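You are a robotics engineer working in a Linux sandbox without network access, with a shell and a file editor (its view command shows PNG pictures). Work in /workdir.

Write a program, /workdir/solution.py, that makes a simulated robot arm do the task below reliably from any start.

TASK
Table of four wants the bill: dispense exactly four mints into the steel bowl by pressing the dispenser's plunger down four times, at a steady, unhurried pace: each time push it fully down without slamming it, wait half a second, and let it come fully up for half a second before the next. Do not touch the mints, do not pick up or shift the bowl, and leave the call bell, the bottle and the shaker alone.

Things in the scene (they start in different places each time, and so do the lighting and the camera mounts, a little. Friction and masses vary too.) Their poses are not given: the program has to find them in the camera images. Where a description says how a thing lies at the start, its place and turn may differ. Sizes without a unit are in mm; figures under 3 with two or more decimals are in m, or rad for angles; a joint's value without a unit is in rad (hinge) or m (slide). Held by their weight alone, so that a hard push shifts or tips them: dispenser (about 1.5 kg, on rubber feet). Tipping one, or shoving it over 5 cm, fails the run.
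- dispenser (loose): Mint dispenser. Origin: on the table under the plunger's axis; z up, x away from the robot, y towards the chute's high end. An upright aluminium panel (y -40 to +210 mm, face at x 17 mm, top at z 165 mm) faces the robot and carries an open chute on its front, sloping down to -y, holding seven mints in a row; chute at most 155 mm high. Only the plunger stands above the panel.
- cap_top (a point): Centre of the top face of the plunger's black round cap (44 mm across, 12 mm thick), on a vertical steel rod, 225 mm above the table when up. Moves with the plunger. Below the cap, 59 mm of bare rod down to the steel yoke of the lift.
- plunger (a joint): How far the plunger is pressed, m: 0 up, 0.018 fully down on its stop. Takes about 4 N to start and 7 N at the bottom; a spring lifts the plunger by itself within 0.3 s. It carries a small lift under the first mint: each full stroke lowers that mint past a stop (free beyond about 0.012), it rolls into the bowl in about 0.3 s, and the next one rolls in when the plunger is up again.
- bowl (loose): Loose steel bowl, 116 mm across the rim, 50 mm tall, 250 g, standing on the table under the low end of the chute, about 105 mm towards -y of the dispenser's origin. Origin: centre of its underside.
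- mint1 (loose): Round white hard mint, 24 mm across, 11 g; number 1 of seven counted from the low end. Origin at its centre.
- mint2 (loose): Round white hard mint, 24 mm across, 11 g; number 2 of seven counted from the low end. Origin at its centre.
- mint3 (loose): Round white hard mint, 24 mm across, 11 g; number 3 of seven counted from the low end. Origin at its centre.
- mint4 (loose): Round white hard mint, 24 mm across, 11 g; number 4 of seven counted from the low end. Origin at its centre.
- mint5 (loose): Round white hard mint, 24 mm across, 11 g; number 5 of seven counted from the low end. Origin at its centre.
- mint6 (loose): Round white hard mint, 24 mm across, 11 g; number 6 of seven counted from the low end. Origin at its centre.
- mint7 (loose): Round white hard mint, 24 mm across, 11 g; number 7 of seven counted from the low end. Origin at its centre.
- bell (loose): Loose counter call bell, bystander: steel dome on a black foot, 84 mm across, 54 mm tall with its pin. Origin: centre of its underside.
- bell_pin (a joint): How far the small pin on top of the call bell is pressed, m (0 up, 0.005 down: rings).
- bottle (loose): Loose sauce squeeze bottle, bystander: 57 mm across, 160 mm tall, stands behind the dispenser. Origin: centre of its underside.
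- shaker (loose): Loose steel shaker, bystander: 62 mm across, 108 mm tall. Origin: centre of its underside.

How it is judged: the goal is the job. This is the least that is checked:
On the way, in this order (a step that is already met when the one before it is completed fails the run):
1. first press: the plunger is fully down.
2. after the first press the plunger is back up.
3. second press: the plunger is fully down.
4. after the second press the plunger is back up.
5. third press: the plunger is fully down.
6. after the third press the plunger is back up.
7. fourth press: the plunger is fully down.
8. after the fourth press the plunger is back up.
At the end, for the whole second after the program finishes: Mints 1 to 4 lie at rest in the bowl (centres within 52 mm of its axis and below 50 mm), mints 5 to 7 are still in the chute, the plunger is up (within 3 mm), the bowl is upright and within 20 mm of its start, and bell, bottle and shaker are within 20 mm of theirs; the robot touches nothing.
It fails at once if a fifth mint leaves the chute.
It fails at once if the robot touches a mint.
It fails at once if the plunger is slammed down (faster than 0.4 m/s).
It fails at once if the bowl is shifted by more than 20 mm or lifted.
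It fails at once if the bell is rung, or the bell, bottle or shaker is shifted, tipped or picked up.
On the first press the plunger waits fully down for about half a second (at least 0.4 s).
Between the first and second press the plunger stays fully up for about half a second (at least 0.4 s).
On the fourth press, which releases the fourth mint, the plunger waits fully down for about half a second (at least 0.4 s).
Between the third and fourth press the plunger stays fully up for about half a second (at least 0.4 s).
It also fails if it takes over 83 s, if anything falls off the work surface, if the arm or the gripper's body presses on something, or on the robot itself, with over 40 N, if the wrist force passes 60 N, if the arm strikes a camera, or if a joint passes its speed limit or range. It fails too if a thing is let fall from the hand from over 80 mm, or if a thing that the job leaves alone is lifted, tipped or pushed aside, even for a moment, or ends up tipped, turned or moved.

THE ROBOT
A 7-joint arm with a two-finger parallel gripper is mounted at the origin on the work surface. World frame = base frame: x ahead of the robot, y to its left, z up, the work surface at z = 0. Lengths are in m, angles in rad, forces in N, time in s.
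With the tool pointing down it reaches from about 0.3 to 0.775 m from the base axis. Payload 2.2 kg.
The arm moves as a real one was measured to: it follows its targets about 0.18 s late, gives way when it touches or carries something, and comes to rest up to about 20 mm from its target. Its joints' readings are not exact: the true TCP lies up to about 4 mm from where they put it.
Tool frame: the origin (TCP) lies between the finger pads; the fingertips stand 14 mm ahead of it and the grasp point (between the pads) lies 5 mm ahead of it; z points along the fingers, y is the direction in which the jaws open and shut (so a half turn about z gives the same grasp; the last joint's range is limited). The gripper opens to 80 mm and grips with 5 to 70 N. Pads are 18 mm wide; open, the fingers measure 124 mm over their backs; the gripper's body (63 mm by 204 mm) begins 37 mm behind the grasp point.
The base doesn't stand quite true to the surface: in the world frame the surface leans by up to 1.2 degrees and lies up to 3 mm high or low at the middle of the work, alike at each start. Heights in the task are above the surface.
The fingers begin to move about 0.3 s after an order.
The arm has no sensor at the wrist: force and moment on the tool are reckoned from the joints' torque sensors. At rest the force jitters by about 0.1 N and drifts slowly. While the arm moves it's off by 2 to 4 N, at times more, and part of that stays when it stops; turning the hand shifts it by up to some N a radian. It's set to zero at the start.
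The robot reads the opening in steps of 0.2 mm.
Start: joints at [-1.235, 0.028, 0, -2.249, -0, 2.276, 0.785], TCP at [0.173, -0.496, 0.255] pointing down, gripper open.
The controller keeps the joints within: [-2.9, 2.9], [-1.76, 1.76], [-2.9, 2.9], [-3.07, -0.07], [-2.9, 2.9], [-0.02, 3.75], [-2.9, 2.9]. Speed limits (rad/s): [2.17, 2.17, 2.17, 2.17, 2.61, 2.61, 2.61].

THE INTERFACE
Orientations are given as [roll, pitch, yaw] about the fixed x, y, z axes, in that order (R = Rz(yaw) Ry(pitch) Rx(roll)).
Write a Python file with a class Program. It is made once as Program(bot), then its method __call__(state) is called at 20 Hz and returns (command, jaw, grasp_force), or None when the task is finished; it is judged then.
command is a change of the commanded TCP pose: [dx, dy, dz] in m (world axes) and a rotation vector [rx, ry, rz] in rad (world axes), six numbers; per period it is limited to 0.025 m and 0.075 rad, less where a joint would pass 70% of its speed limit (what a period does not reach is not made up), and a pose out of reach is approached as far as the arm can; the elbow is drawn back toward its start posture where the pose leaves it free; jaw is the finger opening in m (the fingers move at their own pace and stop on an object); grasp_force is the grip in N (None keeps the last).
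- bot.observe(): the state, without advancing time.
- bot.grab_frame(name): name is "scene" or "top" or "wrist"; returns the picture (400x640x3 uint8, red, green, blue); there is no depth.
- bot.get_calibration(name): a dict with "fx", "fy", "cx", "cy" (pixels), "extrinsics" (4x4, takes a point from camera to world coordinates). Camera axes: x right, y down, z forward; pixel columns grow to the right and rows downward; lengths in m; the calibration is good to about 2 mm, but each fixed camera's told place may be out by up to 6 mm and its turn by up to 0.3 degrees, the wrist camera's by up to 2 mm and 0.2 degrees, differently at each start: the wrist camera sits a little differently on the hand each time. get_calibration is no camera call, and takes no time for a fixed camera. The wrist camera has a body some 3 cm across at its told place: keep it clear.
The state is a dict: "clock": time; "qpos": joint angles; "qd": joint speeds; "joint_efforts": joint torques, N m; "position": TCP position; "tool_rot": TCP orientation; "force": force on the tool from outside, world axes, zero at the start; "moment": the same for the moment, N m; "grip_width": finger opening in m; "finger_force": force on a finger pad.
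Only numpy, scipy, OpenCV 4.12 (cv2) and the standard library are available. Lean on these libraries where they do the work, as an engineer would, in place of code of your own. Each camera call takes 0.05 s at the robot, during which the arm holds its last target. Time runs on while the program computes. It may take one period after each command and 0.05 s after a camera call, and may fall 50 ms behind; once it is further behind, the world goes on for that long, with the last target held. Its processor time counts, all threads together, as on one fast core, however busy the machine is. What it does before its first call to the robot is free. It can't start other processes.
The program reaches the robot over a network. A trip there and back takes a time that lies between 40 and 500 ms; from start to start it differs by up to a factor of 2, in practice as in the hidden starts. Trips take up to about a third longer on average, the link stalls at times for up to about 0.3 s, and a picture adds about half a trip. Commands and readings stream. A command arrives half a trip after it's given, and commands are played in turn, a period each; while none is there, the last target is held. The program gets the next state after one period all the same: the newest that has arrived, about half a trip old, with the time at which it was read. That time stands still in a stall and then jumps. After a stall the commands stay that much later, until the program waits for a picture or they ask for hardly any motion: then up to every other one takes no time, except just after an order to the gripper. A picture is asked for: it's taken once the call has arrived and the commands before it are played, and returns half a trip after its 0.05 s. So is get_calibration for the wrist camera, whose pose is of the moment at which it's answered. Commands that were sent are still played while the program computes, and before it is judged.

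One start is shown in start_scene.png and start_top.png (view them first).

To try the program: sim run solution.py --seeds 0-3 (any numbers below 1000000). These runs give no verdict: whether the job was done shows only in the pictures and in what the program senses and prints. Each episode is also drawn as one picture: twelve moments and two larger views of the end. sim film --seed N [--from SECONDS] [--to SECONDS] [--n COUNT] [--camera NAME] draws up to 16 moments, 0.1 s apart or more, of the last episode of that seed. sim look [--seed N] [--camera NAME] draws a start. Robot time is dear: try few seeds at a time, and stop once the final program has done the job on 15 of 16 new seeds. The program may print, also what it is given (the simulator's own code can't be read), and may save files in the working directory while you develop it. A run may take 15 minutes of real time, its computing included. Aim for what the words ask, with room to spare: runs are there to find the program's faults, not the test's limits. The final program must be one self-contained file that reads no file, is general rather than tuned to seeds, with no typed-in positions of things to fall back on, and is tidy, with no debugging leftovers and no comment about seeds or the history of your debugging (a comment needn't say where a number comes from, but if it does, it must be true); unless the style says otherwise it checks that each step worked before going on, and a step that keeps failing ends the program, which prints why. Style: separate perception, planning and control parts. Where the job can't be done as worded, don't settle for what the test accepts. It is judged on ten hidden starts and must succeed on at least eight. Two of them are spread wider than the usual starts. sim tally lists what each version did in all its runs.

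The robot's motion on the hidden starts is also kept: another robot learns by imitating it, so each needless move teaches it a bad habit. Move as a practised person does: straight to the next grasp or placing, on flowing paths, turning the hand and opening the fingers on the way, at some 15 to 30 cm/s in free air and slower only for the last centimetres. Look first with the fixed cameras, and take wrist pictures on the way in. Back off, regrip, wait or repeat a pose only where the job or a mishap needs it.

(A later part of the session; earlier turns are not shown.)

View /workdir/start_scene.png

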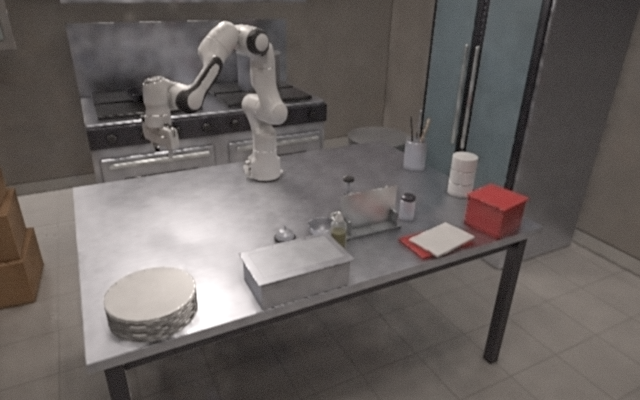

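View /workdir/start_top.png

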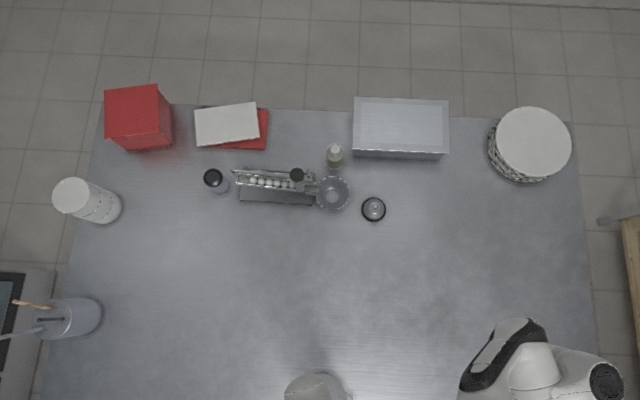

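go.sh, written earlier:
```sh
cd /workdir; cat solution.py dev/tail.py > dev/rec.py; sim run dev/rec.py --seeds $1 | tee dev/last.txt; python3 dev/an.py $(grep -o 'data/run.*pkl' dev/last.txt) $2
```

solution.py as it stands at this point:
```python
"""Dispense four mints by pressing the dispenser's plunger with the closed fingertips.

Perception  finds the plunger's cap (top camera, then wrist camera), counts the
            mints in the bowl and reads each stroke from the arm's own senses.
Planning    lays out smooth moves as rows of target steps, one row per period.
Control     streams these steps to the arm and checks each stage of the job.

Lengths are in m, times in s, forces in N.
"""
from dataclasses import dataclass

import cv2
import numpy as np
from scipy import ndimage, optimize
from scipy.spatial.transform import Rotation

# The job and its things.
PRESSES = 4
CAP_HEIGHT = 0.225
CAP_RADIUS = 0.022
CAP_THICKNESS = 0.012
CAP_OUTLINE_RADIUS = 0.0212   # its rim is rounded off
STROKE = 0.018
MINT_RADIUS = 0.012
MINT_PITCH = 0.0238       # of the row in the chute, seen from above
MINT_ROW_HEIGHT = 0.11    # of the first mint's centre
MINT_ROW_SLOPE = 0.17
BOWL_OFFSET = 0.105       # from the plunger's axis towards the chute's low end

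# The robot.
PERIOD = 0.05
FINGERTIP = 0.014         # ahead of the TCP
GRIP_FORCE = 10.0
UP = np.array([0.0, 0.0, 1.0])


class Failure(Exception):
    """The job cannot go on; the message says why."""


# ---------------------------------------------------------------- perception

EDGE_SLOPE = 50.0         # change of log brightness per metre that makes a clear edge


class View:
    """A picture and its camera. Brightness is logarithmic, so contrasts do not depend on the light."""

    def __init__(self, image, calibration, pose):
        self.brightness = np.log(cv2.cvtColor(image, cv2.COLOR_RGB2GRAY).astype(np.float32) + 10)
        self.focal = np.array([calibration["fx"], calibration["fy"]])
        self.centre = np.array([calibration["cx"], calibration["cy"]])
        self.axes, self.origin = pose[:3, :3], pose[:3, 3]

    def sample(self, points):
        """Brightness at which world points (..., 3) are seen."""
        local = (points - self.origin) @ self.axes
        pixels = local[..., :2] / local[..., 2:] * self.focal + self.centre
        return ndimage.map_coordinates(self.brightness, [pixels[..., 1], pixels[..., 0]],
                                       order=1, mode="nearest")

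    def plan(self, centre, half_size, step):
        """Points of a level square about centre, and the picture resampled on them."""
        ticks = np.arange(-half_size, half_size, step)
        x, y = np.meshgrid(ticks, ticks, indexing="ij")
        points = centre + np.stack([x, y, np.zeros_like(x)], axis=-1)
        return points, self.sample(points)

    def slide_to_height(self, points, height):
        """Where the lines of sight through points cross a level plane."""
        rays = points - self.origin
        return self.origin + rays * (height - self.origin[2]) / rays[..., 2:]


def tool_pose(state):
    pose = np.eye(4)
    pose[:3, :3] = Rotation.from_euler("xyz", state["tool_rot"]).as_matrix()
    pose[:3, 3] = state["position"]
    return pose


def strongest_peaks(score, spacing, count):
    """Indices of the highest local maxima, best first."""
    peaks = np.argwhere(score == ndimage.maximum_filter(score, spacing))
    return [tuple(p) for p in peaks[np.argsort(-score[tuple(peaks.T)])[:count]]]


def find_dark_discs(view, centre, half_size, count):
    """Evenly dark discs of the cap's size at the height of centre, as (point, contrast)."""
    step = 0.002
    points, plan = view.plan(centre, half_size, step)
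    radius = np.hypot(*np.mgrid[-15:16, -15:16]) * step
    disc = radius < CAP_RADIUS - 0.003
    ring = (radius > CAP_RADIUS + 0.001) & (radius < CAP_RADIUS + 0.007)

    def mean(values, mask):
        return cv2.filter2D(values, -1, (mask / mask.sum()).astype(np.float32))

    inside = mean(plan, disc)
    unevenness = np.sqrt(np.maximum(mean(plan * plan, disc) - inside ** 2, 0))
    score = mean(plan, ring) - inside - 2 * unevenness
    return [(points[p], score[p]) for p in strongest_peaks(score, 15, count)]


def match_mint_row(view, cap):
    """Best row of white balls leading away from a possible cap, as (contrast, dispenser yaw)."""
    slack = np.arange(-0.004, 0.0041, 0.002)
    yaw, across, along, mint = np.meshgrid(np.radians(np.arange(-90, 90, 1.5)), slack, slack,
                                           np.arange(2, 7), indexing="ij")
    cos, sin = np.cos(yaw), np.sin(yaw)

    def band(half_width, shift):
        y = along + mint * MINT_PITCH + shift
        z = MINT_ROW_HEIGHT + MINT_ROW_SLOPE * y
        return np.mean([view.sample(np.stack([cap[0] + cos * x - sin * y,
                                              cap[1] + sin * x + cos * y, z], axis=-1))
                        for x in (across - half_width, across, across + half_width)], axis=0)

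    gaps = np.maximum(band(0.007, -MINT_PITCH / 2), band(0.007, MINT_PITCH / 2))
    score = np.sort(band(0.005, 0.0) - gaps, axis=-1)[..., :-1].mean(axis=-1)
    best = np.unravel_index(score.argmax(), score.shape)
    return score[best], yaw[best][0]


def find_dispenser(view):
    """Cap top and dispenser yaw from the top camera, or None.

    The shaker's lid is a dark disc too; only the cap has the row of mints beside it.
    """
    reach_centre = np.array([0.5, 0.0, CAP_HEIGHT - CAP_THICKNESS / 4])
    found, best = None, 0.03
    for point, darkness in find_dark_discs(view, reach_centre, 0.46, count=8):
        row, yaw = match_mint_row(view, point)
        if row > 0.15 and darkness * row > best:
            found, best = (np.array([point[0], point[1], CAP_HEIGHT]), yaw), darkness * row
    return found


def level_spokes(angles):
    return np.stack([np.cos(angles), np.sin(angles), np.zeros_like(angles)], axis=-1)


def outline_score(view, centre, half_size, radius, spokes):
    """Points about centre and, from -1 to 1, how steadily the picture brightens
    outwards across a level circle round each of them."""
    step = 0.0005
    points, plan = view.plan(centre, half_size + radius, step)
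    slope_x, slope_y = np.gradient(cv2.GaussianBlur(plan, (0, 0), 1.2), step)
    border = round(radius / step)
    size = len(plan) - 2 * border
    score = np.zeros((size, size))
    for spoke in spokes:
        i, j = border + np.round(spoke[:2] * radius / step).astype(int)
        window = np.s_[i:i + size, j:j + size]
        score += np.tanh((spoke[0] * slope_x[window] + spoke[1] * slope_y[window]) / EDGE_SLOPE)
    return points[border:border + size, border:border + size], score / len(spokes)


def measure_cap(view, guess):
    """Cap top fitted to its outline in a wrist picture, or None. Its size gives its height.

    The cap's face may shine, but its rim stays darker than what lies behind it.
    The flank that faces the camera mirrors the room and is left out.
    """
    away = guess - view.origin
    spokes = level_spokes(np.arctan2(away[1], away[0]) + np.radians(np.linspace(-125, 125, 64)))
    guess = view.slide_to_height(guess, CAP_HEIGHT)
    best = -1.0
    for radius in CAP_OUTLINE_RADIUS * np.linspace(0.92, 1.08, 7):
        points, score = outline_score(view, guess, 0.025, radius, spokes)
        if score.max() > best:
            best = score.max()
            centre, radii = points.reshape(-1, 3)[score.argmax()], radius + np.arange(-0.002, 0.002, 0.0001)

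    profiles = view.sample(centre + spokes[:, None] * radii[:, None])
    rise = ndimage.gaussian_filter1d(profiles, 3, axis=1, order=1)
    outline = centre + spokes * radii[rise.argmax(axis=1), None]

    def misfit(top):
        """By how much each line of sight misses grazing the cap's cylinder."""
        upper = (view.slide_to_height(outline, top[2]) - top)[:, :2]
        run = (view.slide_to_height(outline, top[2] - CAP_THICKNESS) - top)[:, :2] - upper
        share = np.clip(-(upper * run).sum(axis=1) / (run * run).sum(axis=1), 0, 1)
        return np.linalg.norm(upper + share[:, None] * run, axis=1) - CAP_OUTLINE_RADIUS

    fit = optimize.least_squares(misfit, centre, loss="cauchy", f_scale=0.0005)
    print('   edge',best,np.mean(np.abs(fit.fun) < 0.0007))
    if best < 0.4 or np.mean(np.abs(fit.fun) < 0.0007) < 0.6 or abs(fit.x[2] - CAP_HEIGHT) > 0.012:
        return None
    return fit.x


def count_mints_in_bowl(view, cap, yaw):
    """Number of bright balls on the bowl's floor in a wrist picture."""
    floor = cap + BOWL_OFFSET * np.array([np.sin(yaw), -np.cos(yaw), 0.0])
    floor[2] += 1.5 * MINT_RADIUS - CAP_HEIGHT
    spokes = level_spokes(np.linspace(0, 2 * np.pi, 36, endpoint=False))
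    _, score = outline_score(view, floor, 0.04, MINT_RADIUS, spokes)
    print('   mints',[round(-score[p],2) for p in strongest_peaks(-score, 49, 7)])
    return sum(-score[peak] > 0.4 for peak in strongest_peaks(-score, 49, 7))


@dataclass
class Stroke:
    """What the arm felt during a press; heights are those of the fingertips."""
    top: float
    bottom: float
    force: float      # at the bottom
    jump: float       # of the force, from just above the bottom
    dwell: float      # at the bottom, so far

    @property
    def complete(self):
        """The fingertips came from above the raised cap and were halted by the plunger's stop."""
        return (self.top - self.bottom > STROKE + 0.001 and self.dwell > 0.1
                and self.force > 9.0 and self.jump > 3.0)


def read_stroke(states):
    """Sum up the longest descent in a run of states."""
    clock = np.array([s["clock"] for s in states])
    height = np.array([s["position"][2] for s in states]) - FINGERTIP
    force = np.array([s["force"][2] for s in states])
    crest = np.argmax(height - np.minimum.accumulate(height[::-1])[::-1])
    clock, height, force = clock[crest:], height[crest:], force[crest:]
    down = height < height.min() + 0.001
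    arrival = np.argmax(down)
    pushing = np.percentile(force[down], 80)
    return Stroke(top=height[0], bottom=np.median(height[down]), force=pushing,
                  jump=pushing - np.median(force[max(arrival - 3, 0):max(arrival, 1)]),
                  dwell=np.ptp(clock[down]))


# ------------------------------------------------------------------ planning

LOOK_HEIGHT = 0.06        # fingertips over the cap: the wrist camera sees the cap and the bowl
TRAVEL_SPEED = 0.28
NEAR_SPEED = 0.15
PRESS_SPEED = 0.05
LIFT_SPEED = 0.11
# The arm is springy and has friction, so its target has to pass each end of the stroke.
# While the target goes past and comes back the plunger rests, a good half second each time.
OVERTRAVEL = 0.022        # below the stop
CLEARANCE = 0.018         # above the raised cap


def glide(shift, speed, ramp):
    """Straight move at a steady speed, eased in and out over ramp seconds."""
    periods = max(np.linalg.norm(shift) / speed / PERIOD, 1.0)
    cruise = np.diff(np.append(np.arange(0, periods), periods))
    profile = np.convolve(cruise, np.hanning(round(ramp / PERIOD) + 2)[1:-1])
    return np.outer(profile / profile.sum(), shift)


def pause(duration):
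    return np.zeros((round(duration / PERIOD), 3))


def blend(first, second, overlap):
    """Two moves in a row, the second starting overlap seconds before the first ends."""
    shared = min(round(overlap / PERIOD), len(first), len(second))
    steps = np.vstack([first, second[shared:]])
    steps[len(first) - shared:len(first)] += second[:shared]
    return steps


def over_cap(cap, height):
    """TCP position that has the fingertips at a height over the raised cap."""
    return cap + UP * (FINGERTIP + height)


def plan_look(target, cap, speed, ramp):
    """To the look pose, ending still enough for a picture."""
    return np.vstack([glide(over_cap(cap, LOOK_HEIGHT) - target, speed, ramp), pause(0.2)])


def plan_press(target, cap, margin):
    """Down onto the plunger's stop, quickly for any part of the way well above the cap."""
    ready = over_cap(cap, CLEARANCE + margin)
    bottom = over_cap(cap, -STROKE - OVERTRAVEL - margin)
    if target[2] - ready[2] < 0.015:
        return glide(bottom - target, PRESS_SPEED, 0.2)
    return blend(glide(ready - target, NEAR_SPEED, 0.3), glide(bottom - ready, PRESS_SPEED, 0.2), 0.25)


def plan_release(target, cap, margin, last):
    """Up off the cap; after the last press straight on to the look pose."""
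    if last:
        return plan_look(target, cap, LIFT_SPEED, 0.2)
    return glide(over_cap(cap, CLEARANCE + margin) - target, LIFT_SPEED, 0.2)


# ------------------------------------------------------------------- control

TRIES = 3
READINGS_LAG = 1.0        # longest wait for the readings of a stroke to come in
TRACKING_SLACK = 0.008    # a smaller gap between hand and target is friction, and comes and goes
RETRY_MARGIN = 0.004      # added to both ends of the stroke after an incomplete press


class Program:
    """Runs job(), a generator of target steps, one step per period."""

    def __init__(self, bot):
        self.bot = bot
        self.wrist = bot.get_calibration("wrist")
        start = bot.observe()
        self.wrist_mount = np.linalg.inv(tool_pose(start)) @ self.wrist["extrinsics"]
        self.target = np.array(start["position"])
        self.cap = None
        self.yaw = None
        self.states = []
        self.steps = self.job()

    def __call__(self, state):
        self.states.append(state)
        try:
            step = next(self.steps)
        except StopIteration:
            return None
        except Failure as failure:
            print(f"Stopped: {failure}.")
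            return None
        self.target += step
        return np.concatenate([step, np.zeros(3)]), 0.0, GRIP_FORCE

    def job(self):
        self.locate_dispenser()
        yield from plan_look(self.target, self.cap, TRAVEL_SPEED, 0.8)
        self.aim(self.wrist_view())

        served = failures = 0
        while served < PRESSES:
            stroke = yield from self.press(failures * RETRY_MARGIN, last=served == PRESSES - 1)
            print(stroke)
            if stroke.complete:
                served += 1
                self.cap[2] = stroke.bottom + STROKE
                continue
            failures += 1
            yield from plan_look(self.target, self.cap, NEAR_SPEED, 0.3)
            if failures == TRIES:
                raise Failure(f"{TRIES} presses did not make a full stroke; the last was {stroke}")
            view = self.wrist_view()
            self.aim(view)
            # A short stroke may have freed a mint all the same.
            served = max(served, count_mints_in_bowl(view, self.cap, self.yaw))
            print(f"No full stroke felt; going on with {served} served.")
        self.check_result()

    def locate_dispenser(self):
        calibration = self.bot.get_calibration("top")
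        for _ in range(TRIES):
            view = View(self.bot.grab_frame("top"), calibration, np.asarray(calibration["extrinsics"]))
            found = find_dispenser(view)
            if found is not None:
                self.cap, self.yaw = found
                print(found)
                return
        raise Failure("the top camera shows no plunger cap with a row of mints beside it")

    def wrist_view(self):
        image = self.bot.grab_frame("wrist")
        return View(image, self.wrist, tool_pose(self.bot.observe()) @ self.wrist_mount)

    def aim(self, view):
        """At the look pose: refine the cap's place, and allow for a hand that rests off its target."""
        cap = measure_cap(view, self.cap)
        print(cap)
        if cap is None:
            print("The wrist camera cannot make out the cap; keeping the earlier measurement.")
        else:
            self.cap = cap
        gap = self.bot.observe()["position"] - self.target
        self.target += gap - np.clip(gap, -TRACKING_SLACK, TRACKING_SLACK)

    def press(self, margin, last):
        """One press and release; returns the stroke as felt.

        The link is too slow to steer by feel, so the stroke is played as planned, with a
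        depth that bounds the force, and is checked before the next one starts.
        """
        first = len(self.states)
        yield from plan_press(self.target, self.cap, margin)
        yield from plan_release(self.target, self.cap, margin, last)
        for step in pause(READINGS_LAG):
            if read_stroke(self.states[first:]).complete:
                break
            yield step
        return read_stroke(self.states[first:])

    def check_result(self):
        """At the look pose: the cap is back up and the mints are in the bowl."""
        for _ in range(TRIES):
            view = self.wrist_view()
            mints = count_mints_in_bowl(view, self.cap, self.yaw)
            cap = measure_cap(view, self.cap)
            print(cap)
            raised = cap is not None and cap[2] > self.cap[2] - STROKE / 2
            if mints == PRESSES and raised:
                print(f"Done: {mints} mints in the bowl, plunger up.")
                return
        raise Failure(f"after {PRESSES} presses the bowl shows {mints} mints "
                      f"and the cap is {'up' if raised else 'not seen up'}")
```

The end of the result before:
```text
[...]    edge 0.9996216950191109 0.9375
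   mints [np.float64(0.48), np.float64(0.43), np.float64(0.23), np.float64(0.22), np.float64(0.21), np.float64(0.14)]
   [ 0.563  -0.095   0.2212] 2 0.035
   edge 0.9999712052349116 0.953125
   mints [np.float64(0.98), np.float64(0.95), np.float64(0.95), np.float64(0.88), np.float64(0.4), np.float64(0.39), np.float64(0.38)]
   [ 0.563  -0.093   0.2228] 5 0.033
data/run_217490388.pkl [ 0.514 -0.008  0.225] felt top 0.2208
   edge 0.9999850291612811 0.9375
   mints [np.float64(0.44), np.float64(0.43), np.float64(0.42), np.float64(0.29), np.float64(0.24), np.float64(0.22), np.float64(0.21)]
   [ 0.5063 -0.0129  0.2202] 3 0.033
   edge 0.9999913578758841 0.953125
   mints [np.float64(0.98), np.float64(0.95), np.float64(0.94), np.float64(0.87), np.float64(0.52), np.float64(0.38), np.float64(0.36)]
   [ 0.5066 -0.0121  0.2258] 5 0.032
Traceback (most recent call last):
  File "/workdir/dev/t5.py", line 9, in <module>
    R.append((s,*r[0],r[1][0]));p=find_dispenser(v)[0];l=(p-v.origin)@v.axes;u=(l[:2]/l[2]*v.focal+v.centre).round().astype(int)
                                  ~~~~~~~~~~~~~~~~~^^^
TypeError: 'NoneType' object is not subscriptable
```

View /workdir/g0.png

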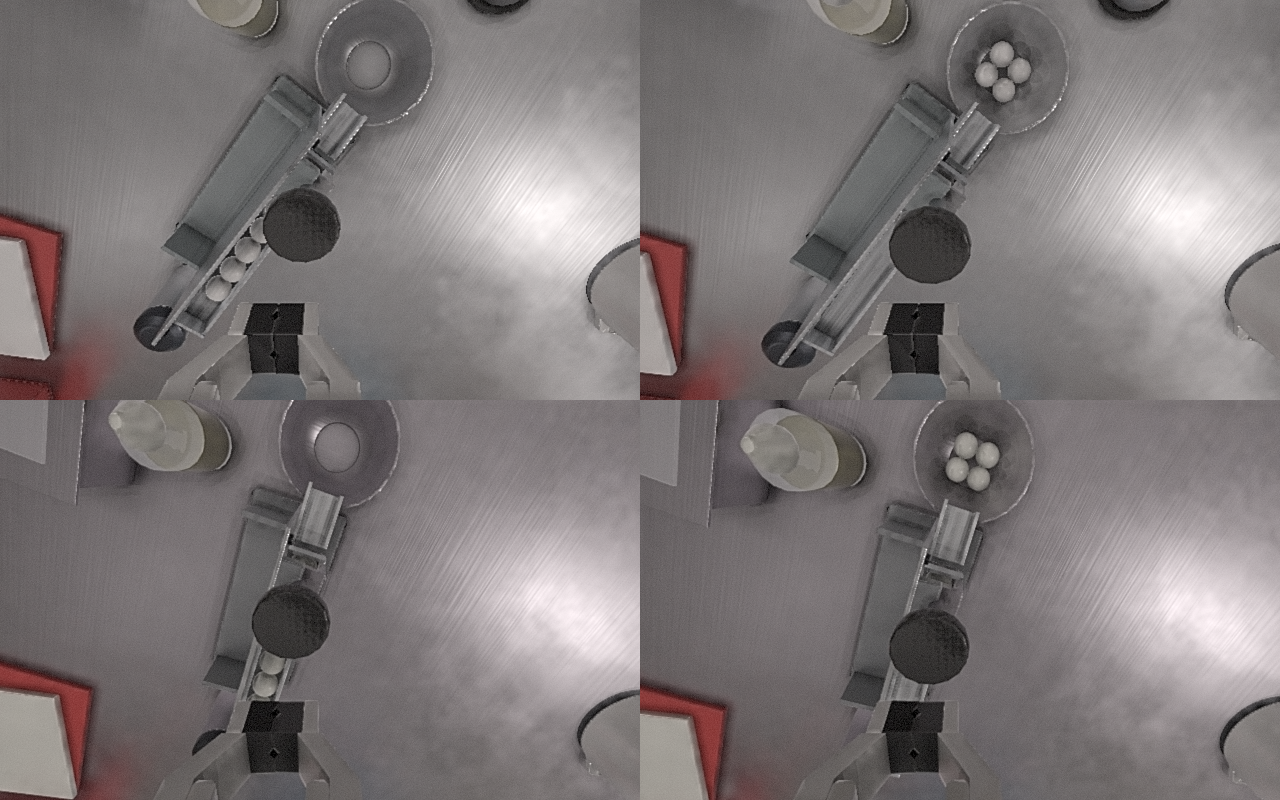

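```bash
cd /workdir; cat > dev/t6.py <<'E'
import sys;sys.path.insert(0,'.')
from solution import *
import pickle,glob
c=pickle.load(open(sorted(glob.glob('data/probe*'))[1],'rb'))['top'][1]
R=[]
for s in range(200):
    im=cv2.imread(f'looks/top_{s}.png');v=View(im[...,::-1].copy(),c,c['extrinsics'])
    r=sorted([(d*m,d,m,y,*p[:2]) for p,d in find_dark_discs(v,np.array([.5,0,.222]),.46,8) for m,y in [match_mint_row(v,p)]])[::-1]
    R.append((s,*r[0],r[1][0]))
R=np.array(R);np.set_printoptions(precision=3,suppress=True,linewidth=200);o=R[np.argsort(R[:,1])[:6]];print(o)
for k in (4,5,6):print(R[R[:,k].argmin()],R[R[:,k].argmax()])
t=[cv2.resize(cv2.imread(f'looks/top_{int(i)}.png')[110:280,170:450],None,fx=3,fy=3,interpolation=cv2.INTER_CUBIC) for i in o[:,0]]
cv2.imwrite('g0.png',np.vstack([np.hstack(t[i:i+2]) for i in range(0,6,2)]))
E
python3 dev/t6.py
```

View /workdir/g0.png

```text
[[189.      0.046   0.093   0.497   0.183   0.482  -0.22    0.004]
 [168.      0.05    0.217   0.231   0.105   0.496  -0.186   0.043]
 [144.      0.065   0.157   0.412  -0.209   0.504  -0.168   0.004]
 [ 99.      0.073   0.172   0.426   0.314   0.502  -0.046   0.015]
 [163.      0.077   0.521   0.148   0.209   0.568  -0.262   0.003]
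 [102.      0.085   0.234   0.364  -0.157   0.544  -0.05    0.007]]
[18.     0.183  0.355  0.514 -0.471  0.448 -0.064  0.006] [97.     0.15   0.286  0.523  0.471  0.592  0.046  0.014]
[156.      0.143   0.447   0.321  -0.314   0.406  -0.208   0.004] [76.     0.194  0.392  0.496  0.131  0.648  0.09   0.003]
[163.      0.077   0.521   0.148   0.209   0.568  -0.262   0.003] [84.     0.152  0.321  0.474  0.209  0.638  0.198  0.001]
```

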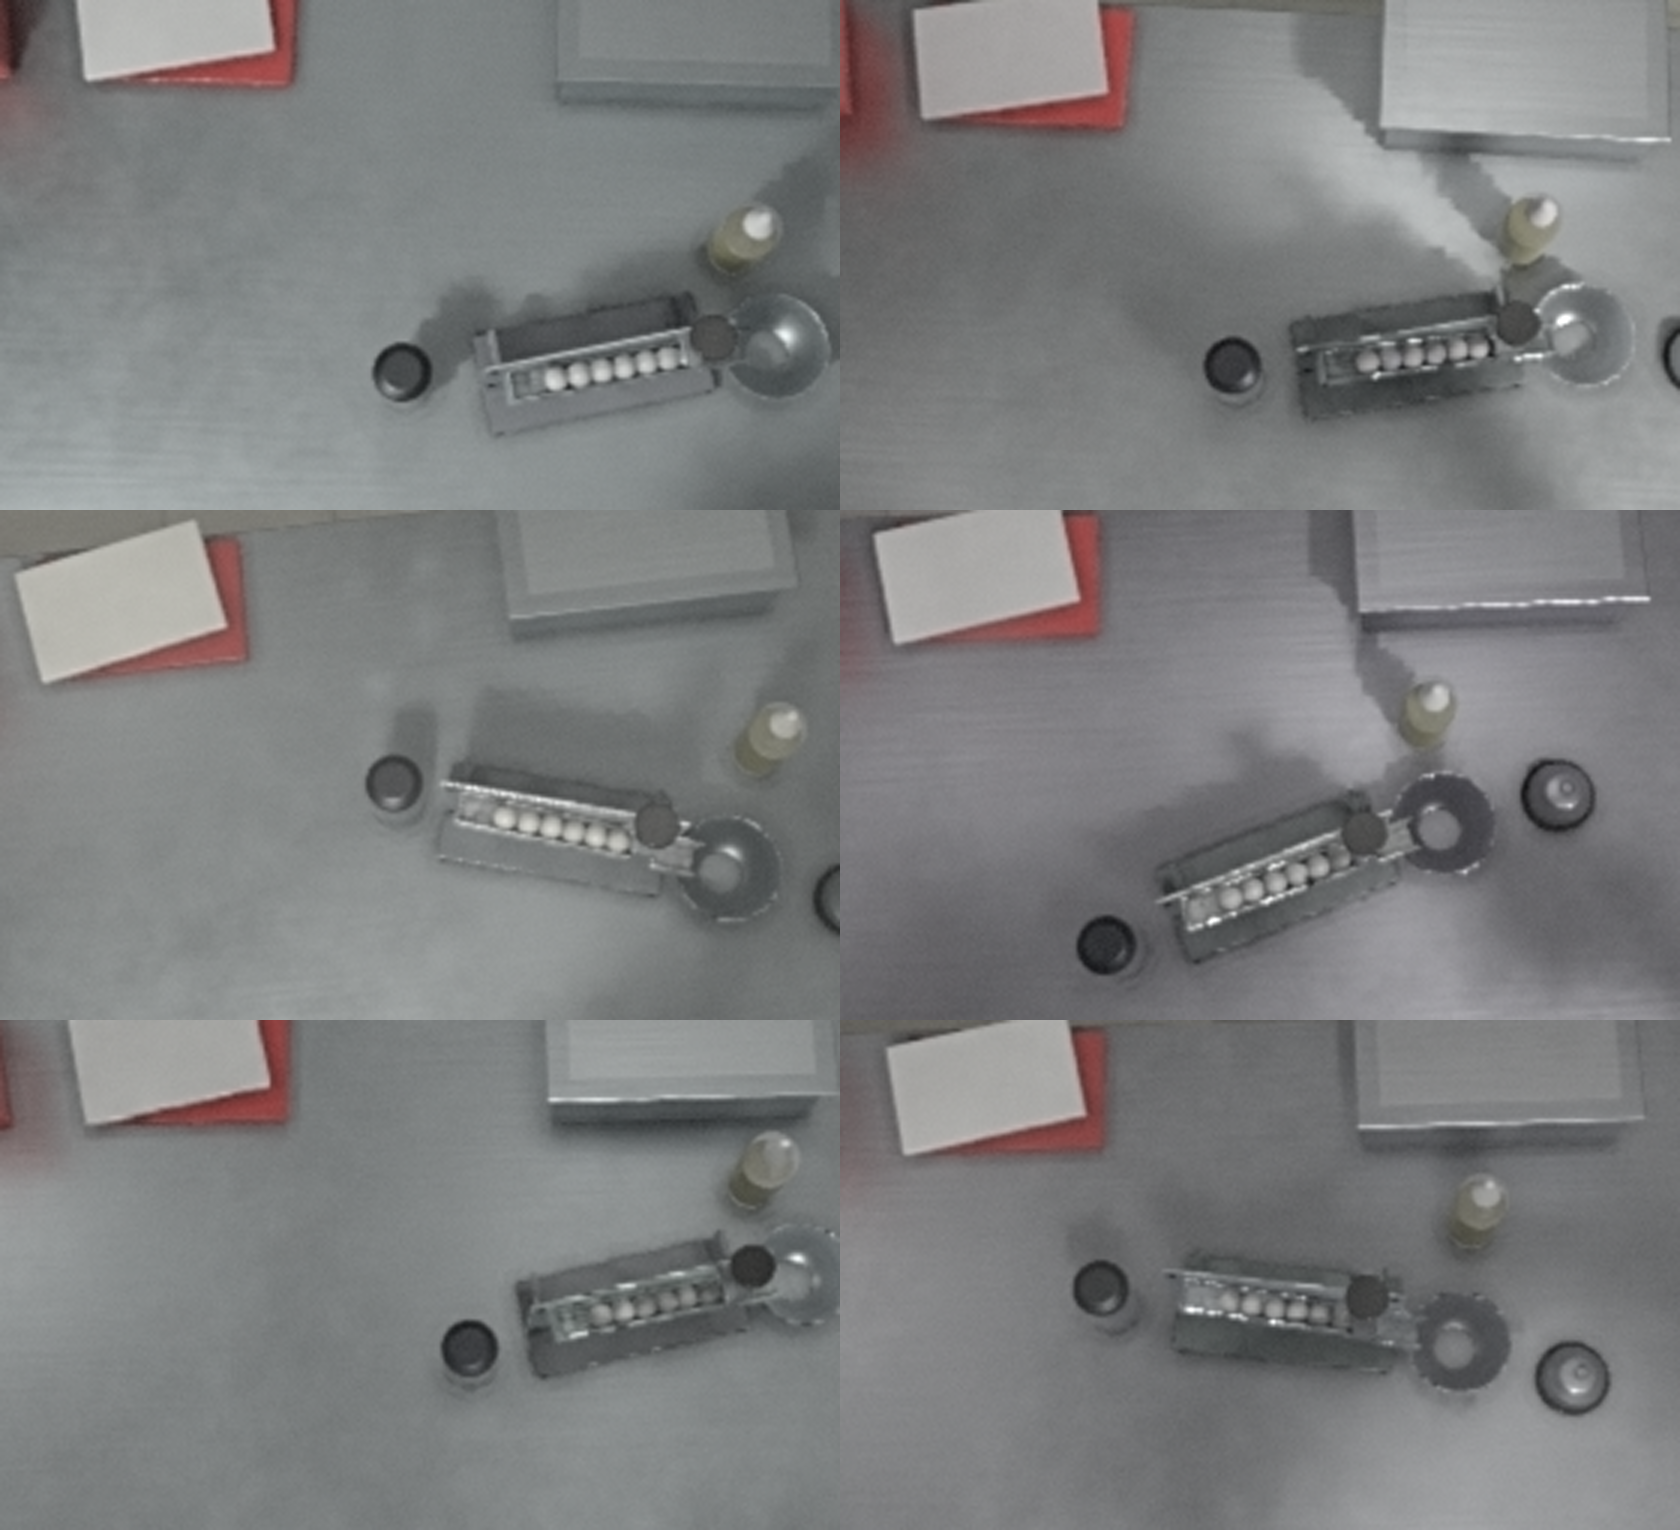

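```bash
cd /workdir; cat > dev/t7.py <<'E'
import sys;sys.path.insert(0,'.')
from solution import *
import pickle,glob
np.set_printoptions(precision=4,suppress=True,linewidth=200)
c=pickle.load(open(sorted(glob.glob('data/probe*'))[1],'rb'))['top'][1]
D=[]
for s in range(200):
    im=cv2.imread(f'looks/top_{s}.png');v=View(im[...,::-1].copy(),c,c['extrinsics'])
    _,p,y=max([(d*m,p,y) for p,d in find_dark_discs(v,np.array([.5,0,.222]),.46,4) for m,y in [match_mint_row(v,p)]],key=lambda a:a[0])
    D.append((v,p,y))
pickle.dump([(p,y) for v,p,y in D],open('data/truth.pkl','wb'))
dy,k=np.meshgrid(np.radians(np.arange(-3,3.1,1)),np.arange(2,7),indexing='ij')
def sc(x):
    h,sl,pitch,y0,x0=x;t=[]
    for v,cap,yaw in D:
        co,si=np.cos(yaw+dy),np.sin(yaw+dy)
        def band(w,sh):
            y=y0+k*pitch+sh;z=h+sl*y
            return np.mean([v.sample(np.stack([cap[0]+co*a-si*y,cap[1]+si*a+co*y,z],-1)) for a in (x0-w,x0,x0+w)],0)
        t.append((band(.005,0)-np.maximum(band(.007,-pitch/2),band(.007,pitch/2))).mean(-1).max())
    return np.array(t)
x=np.array([.11,.17,.0238,0,0]);S=np.array([.01,.05,.0004,.002,.002])
r=optimize.minimize(lambda u:-sc(x+u*S).mean(),np.zeros(5),method='Nelder-Mead',options=dict(initial_simplex=np.vstack([np.zeros(5),-np.eye(5)]),maxfev=200))
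print(sc(x).mean(),x+r.x*S,r.fun,np.sort(sc(x+r.x*S))[:8])
E
python3 dev/t7.py
```

```text
0.35756478 [ 0.1165  0.2246  0.0231 -0.0001 -0.0016] -0.41832035779953003 [0.0039 0.151  0.1575 0.1676 0.1827 0.2459 0.2474 0.2486]
```

```bash
cd /workdir; python3 - <<'E'
s=open('solution.py').read()
s=s.replace("MINT_PITCH = 0.0238 ","MINT_PITCH = 0.0233 ").replace("MINT_ROW_HEIGHT = 0.11    #","MINT_ROW_HEIGHT = 0.117   #").replace("SLOPE = 0.17","SLOPE = 0.21")
a=s.index("def find_dark_discs"); b=s.index("def match_mint_row")
c=s.index("def level_spokes"); d=s.index("def measure_cap")
blk=s[c:d].replace("radius, spokes):","radius, spokes, step=0.0005):").replace("    step = 0.0005\n","")
s=s[:a]+blk+s[b:c]+s[d:]
a=s.index("    reach_centre = "); b=s.index("def measure_cap")
s=s[:a]+'''    reach_centre = np.array([0.5, 0.0, CAP_HEIGHT - CAP_THICKNESS / 4])
    points, roundness = outline_score(view, reach_centre, 0.42, CAP_OUTLINE_RADIUS, FULL_CIRCLE, step=0.002)
    found, best = None, 0.06
    for peak in strongest_peaks(roundness, 11, 10):
        row, yaw = match_mint_row(view, points[peak])
        if roundness[peak] * row > best:
            found, best = (np.append(points[peak][:2], CAP_HEIGHT), yaw), roundness[peak] * row
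    return found


'''+s[b:]
s=s.replace("def outline_score","FULL_CIRCLE = level_spokes(np.linspace(0, 2 * np.pi, 36, endpoint=False))\n\n\ndef outline_score")
s=s.replace("    spokes = level_spokes(np.linspace(0, 2 * np.pi, 36, endpoint=False))\n","").replace("MINT_RADIUS, spokes)","MINT_RADIUS, FULL_CIRCLE)").replace("-score[peak] > 0.4","-score[peak] > 0.68")
open('solution.py','w').write(s)
E
cat > dev/t6.py <<'E'
import sys;sys.path.insert(0,'.')
from solution import *
import pickle,glob,time
c=pickle.load(open(sorted(glob.glob('data/probe*'))[1],'rb'))['top'][1]
T=pickle.load(open('data/truth.pkl','rb'))
R=[];t=time.time()
for s in range(200):
    im=cv2.imread(f'looks/top_{s}.png');v=View(im[...,::-1].copy(),c,c['extrinsics'])
    P,S=outline_score(v,np.array([.5,0,.222]),.42,CAP_OUTLINE_RADIUS,FULL_CIRCLE,.002)
    r=sorted([(S[p]*m,S[p],m,y,*P[p][:2],i) for i,p in enumerate(strongest_peaks(S,11,10)) for m,y in [match_mint_row(v,P[p])]])[::-1]
    R.append((s,*r[0],np.linalg.norm(r[0][4:6]-T[s][0][:2]),*r[1][:3]))
print((time.time()-t)/200)
R=np.array(R);np.set_printoptions(precision=3,suppress=True,linewidth=200)
for k in (R[:,1],R[:,2],-R[:,7],-R[:,8],-R[:,9],R[:,1]/R[:,9]): print(R[np.argsort(k)[:4]])
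E
python3 dev/t6.py
```

```text
0.1250016224384308
[[199.      0.2     0.688   0.29   -0.34    0.457  -0.111   0.      0.001   0.021   0.317   0.066]
 [122.      0.218   0.683   0.319  -0.209   0.529  -0.115   0.      0.002   0.003   0.323   0.01 ]
 [144.      0.226   0.541   0.418  -0.183   0.505  -0.169   1.      0.001   0.017   0.281   0.059]
 [158.      0.228   0.524   0.434   0.      0.521   0.099   2.      0.001   0.009   0.581   0.015]]
[[189.      0.246   0.481   0.51    0.183   0.483  -0.219   3.      0.407   0.075   0.398   0.188]
 [158.      0.228   0.524   0.434   0.      0.521   0.099   2.      0.001   0.009   0.581   0.015]
 [144.      0.226   0.541   0.418  -0.183   0.505  -0.169   1.      0.001   0.017   0.281   0.059]
 [ 99.      0.245   0.546   0.449   0.34    0.503  -0.045   2.      0.001   0.108   0.358   0.301]]
[[189.      0.246   0.481   0.51    0.183   0.483  -0.219   3.      0.407   0.075   0.398   0.188]
 [ 99.      0.245   0.546   0.449   0.34    0.503  -0.045   2.      0.001   0.108   0.358   0.301]
 [158.      0.228   0.524   0.434   0.      0.521   0.099   2.      0.001   0.009   0.581   0.015]
 [111.      0.29    0.672   0.433   0.157   0.513  -0.157   1.      0.001   0.013   0.362   0.035]]
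[[189.      0.246   0.481   0.51    0.183   0.483  -0.219   3.      0.407   0.075   0.398   0.188]
 [  2.      0.402   0.911   0.441  -0.236   0.511  -0.015   0.      0.002   0.008   0.405   0.021]
 [ 14.      0.419   0.753   0.557   0.183   0.591  -0.041   0.      0.002   0.005   0.536   0.01 ]
 [ 10.      0.317   0.829   0.383  -0.288   0.519  -0.083   0.      0.002   0.005   0.536   0.009]]
[[ 99.      0.245   0.546   0.449   0.34    0.503  -0.045   2.      0.001   0.108   0.358   0.301]
 [103.      0.377   0.794   0.474   0.262   0.543   0.041   0.      0.002   0.098   0.414   0.237]
 [145.      0.36    0.819   0.439  -0.236   0.443  -0.041   0.      0.002   0.098   0.309   0.316]
 [197.      0.397   0.705   0.562  -0.079   0.623   0.081   0.      0.001   0.086   0.352   0.245]]
[[ 99.      0.245   0.546   0.449   0.34    0.503  -0.045   2.      0.001   0.108   0.358   0.301]
 [189.      0.246   0.481   0.51    0.183   0.483  -0.219   3.      0.407   0.075   0.398   0.188]
 [145.      0.36    0.819   0.439  -0.236   0.443  -0.041   0.      0.002   0.098   0.309   0.316]
 [103.      0.377   0.794   0.474   0.262   0.543   0.041   0.      0.002   0.098   0.414   0.237]]
```

```bash
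cd /workdir; sed -i 's/found, best = None, 0.06/found, best = None, 0.12/; s/strongest_peaks(roundness, 11, 10)/strongest_peaks(roundness, 11, 14)/' solution.py; bash dev/go.sh 1,156,84,189 2>&1 | sed 's/np.float64//g' | cut -c1-200; cat > dev/sheet.py <<'E'
import pickle,sys,numpy as np,cv2,re
txt=open('dev/last.txt').read();im=[]
for s,f in re.findall(r'seed (\d+): ran.*?(data/run_\d+.pkl)',txt,re.S):
    d=pickle.load(open(f,'rb'));a=d['pics'][-1][1][...,::-1].copy();cv2.putText(a,s,(10,30),0,1,(0,255,255),2);im.append(a)
n=2 if len(im)<=4 else 4
while len(im)%n: im.append(im[0]*0)
g=np.vstack([np.hstack(im[i:i+n]) for i in range(0,len(im),n)]);cv2.imwrite('g0.png',g if n==2 else cv2.resize(g,None,fx=.75,fy=.75,interpolation=cv2.INTER_AREA))
E
python3 dev/sheet.py
```

View /workdir/g0.png

```text
seed 1: ran (16.28 s, 0.23 s of it while the program computed)
  peaks (forces smoothed over 0.04 s; joint_speed as a share of its limit): {'wrist_N': 17.53, 'joint_speed': 0.31}
  printed:
    (array([0.5688, 0.2068, 0.225 ]), (0.3141592653589793))
       edge 0.6392430861856715 0.515625
    None
    The wrist camera cannot make out the cap; keeping the earlier measurement.
    Stroke(top=(0.27931924347482845), bottom=(0.20669055828422842), force=(17.199984937566562), jump=(10.263584058227682), dwell=(0.5084))
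    Stroke(top=(0.23522304152345927), bottom=(0.2067465111126843), force=(18.110427851953467), jump=(9.775164842549534), dwell=(0.5083000000000002))
    Stroke(top=(0.2353207968543279), bottom=(0.20678890096684666), force=(15.027573409695545), jump=(8.050214368714016), dwell=(0.5250000000000004))
    Stroke(top=(0.2352980845167808), bottom=(0.20683947745152692), force=(17.082572682081395), jump=(8.642886660072493), dwell=(0.5832999999999995))
       mints [(0.98), (0.97), (0.93), (0.91), (0.47), (0.35), (0.33)]
       edge 0.7032923827537728 0.734375
    [0.57429741 0.19427666 0.22608734]
    Done: 4 mints in the bowl, plunger up.
    data/run_217970713.pkl
seed 156: ran (14.96 s, 0.22 s of it while the program computed)
  peaks (forces smoothed over 0.04 s; joint_speed as a share of its limit): {'wrist_N': 19.72, 'joint_speed': 0.21}
  printed:
    (array([ 0.4088, -0.1932,  0.225 ]), (-0.2617993877991494))
       edge 0.999966804028122 0.9375
    [ 0.40207824 -0.19173127  0.21638425]
    Stroke(top=(0.2785784325697568), bottom=(0.1989308968453667), force=(18.730707953790063), jump=(10.916470768326025), dwell=(0.40829999999999966))
    Stroke(top=(0.22702490804245157), bottom=(0.19888965241713352), force=(19.037562048966304), jump=(12.463823638609728), dwell=(0.4082999999999988))
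    Stroke(top=(0.2274796777623845), bottom=(0.1988859852519838), force=(18.589272670728796), jump=(12.3786549653077), dwell=(0.4499999999999993))
    Stroke(top=(0.22741306497746297), bottom=(0.19896046145812607), force=(18.829343026244196), jump=(11.72356657573611), dwell=(0.5334000000000003))
       mints [(1.0), (0.97), (0.9), (0.82), (0.38), (0.34), (0.31)]
       edge 0.9999987987160086 0.9375
    [ 0.40213139 -0.19122542  0.21848307]
    Done: 4 mints in the bowl, plunger up.
    data/run_217971608.pkl
seed 84: ran (17.51 s, 0.17 s of it while the program computed)
  peaks (forces smoothed over 0.04 s; joint_speed as a share of its limit): {'wrist_N': 17.92, 'joint_speed': 0.35}
  printed:
    (array([0.6148, 0.2048, 0.225 ]), (0.2617993877991494))
       edge 0.9714876159514132 0.953125
    [0.61600654 0.20181562 0.22325166]
    Stroke(top=(0.2789178586232588), bottom=(0.2074416874096969), force=(17.013611156917495), jump=(9.876896160215775), dwell=(0.3415999999999997))
    Stroke(top=(0.23412647881694232), bottom=(0.2074795739754019), force=(18.938034574133308), jump=(9.016130473902566), dwell=(0.20840000000000103))
    Stroke(top=(0.23624062768809184), bottom=(0.20749833539716347), force=(16.419612057335723), jump=(7.792559618522722), dwell=(0.25))
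    Stroke(top=(0.2362786569730776), bottom=(0.20753577743994006), force=(15.976425578906937), jump=(6.943245849049173), dwell=(0.4167000000000005))
       mints [(0.99), (0.96), (0.96), (0.95), (0.34), (0.32), (0.3)]
       edge 0.977529690208388 0.90625
    [0.61410687 0.20264409 0.22556389]
    Done: 4 mints in the bowl, plunger up.
    data/run_217972332.pkl
seed 189: ran (15.49 s, 0.23 s of it while the program computed)
  peaks (forces smoothed over 0.04 s; joint_speed as a share of its limit): {'wrist_N': 17.7, 'joint_speed': 0.22}
  printed:
    (array([ 0.4728, -0.1972,  0.225 ]), (0.23561944901923448))
       edge 0.861126475626945 0.828125
    [ 0.46581422 -0.20912004  0.21836224]
    Stroke(top=(0.2809486304388727), bottom=(0.1996810508490038), force=(16.26133187558907), jump=(9.045271238660956), dwell=(0.39169999999999927))
    Stroke(top=(0.22920197408657955), bottom=(0.1996759265416449), force=(16.46825041307871), jump=(9.192918288547705), dwell=(0.3666999999999998))
    Stroke(top=(0.2284758332296957), bottom=(0.19966475277201406), force=(17.132774654036446), jump=(10.255724832607758), dwell=(0.39170000000000016))
    Stroke(top=(0.22876155367756845), bottom=(0.1996967065508492), force=(16.570860524814695), jump=(10.041639893082172), dwell=(0.5167000000000002))
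       mints [(0.99), (0.97), (0.93), (0.87), (0.51), (0.39), (0.36)]
       edge 0.9830875053445335 0.859375
    [ 0.46622496 -0.20879937  0.21825324]
    Done: 4 mints in the bowl, plunger up.
    data/run_217970480.pkl
seed 1 drawn, picture: /workdir/pics/film_10_1.png
seed 84 drawn, picture: /workdir/pics/film_10_84.png
seed 156 drawn, picture: /workdir/pics/film_10_156.png
seed 189 drawn, picture: /workdir/pics/film_10_189.png
4 run
data/run_217970713.pkl stop 206.8 down [0.61 0.6  0.61 0.62] up [0.65 0.62 0.62] clear [10.45 10.55 10.53] 
   F [17.4  17.93 14.96 16.91] Fmax 23 xy-target [-0.73 -1.76] vmax 43 pics [0.45, 0.57, 0.5] end 14.3
data/run_217971608.pkl stop 198.9 down [0.65 0.6  0.75 0.59] up [0.65 0.66 0.66] clear [10.12 10.57 10.5 ] 
   F [18.17 18.41 18.26 18.78] Fmax 26 xy-target [-1.01  0.88] vmax 48 pics [0.49, 0.6, 0.58] end 12.8
data/run_217972332.pkl stop 207.5 down [0.67 0.61 0.61 0.57] up [0.56 0.62 0.62] clear [ 8.58 10.69 10.75] 
   F [16.87 18.3  16.27 15.75] Fmax 19 xy-target [-0.48 -2.01] vmax 62 pics [0.79, 0.94, 0.75] end 15.2
data/run_217970480.pkl stop 199.7 down [0.59 0.59 0.6  0.58] up [0.68 0.66 0.7 ] clear [11.52 10.79 11.07] 
   F [15.99 16.3  17.07 16.57] Fmax 23 xy-target [-0.97  0.38] vmax 48 pics [0.59, 0.7, 0.74] end 13.2
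```

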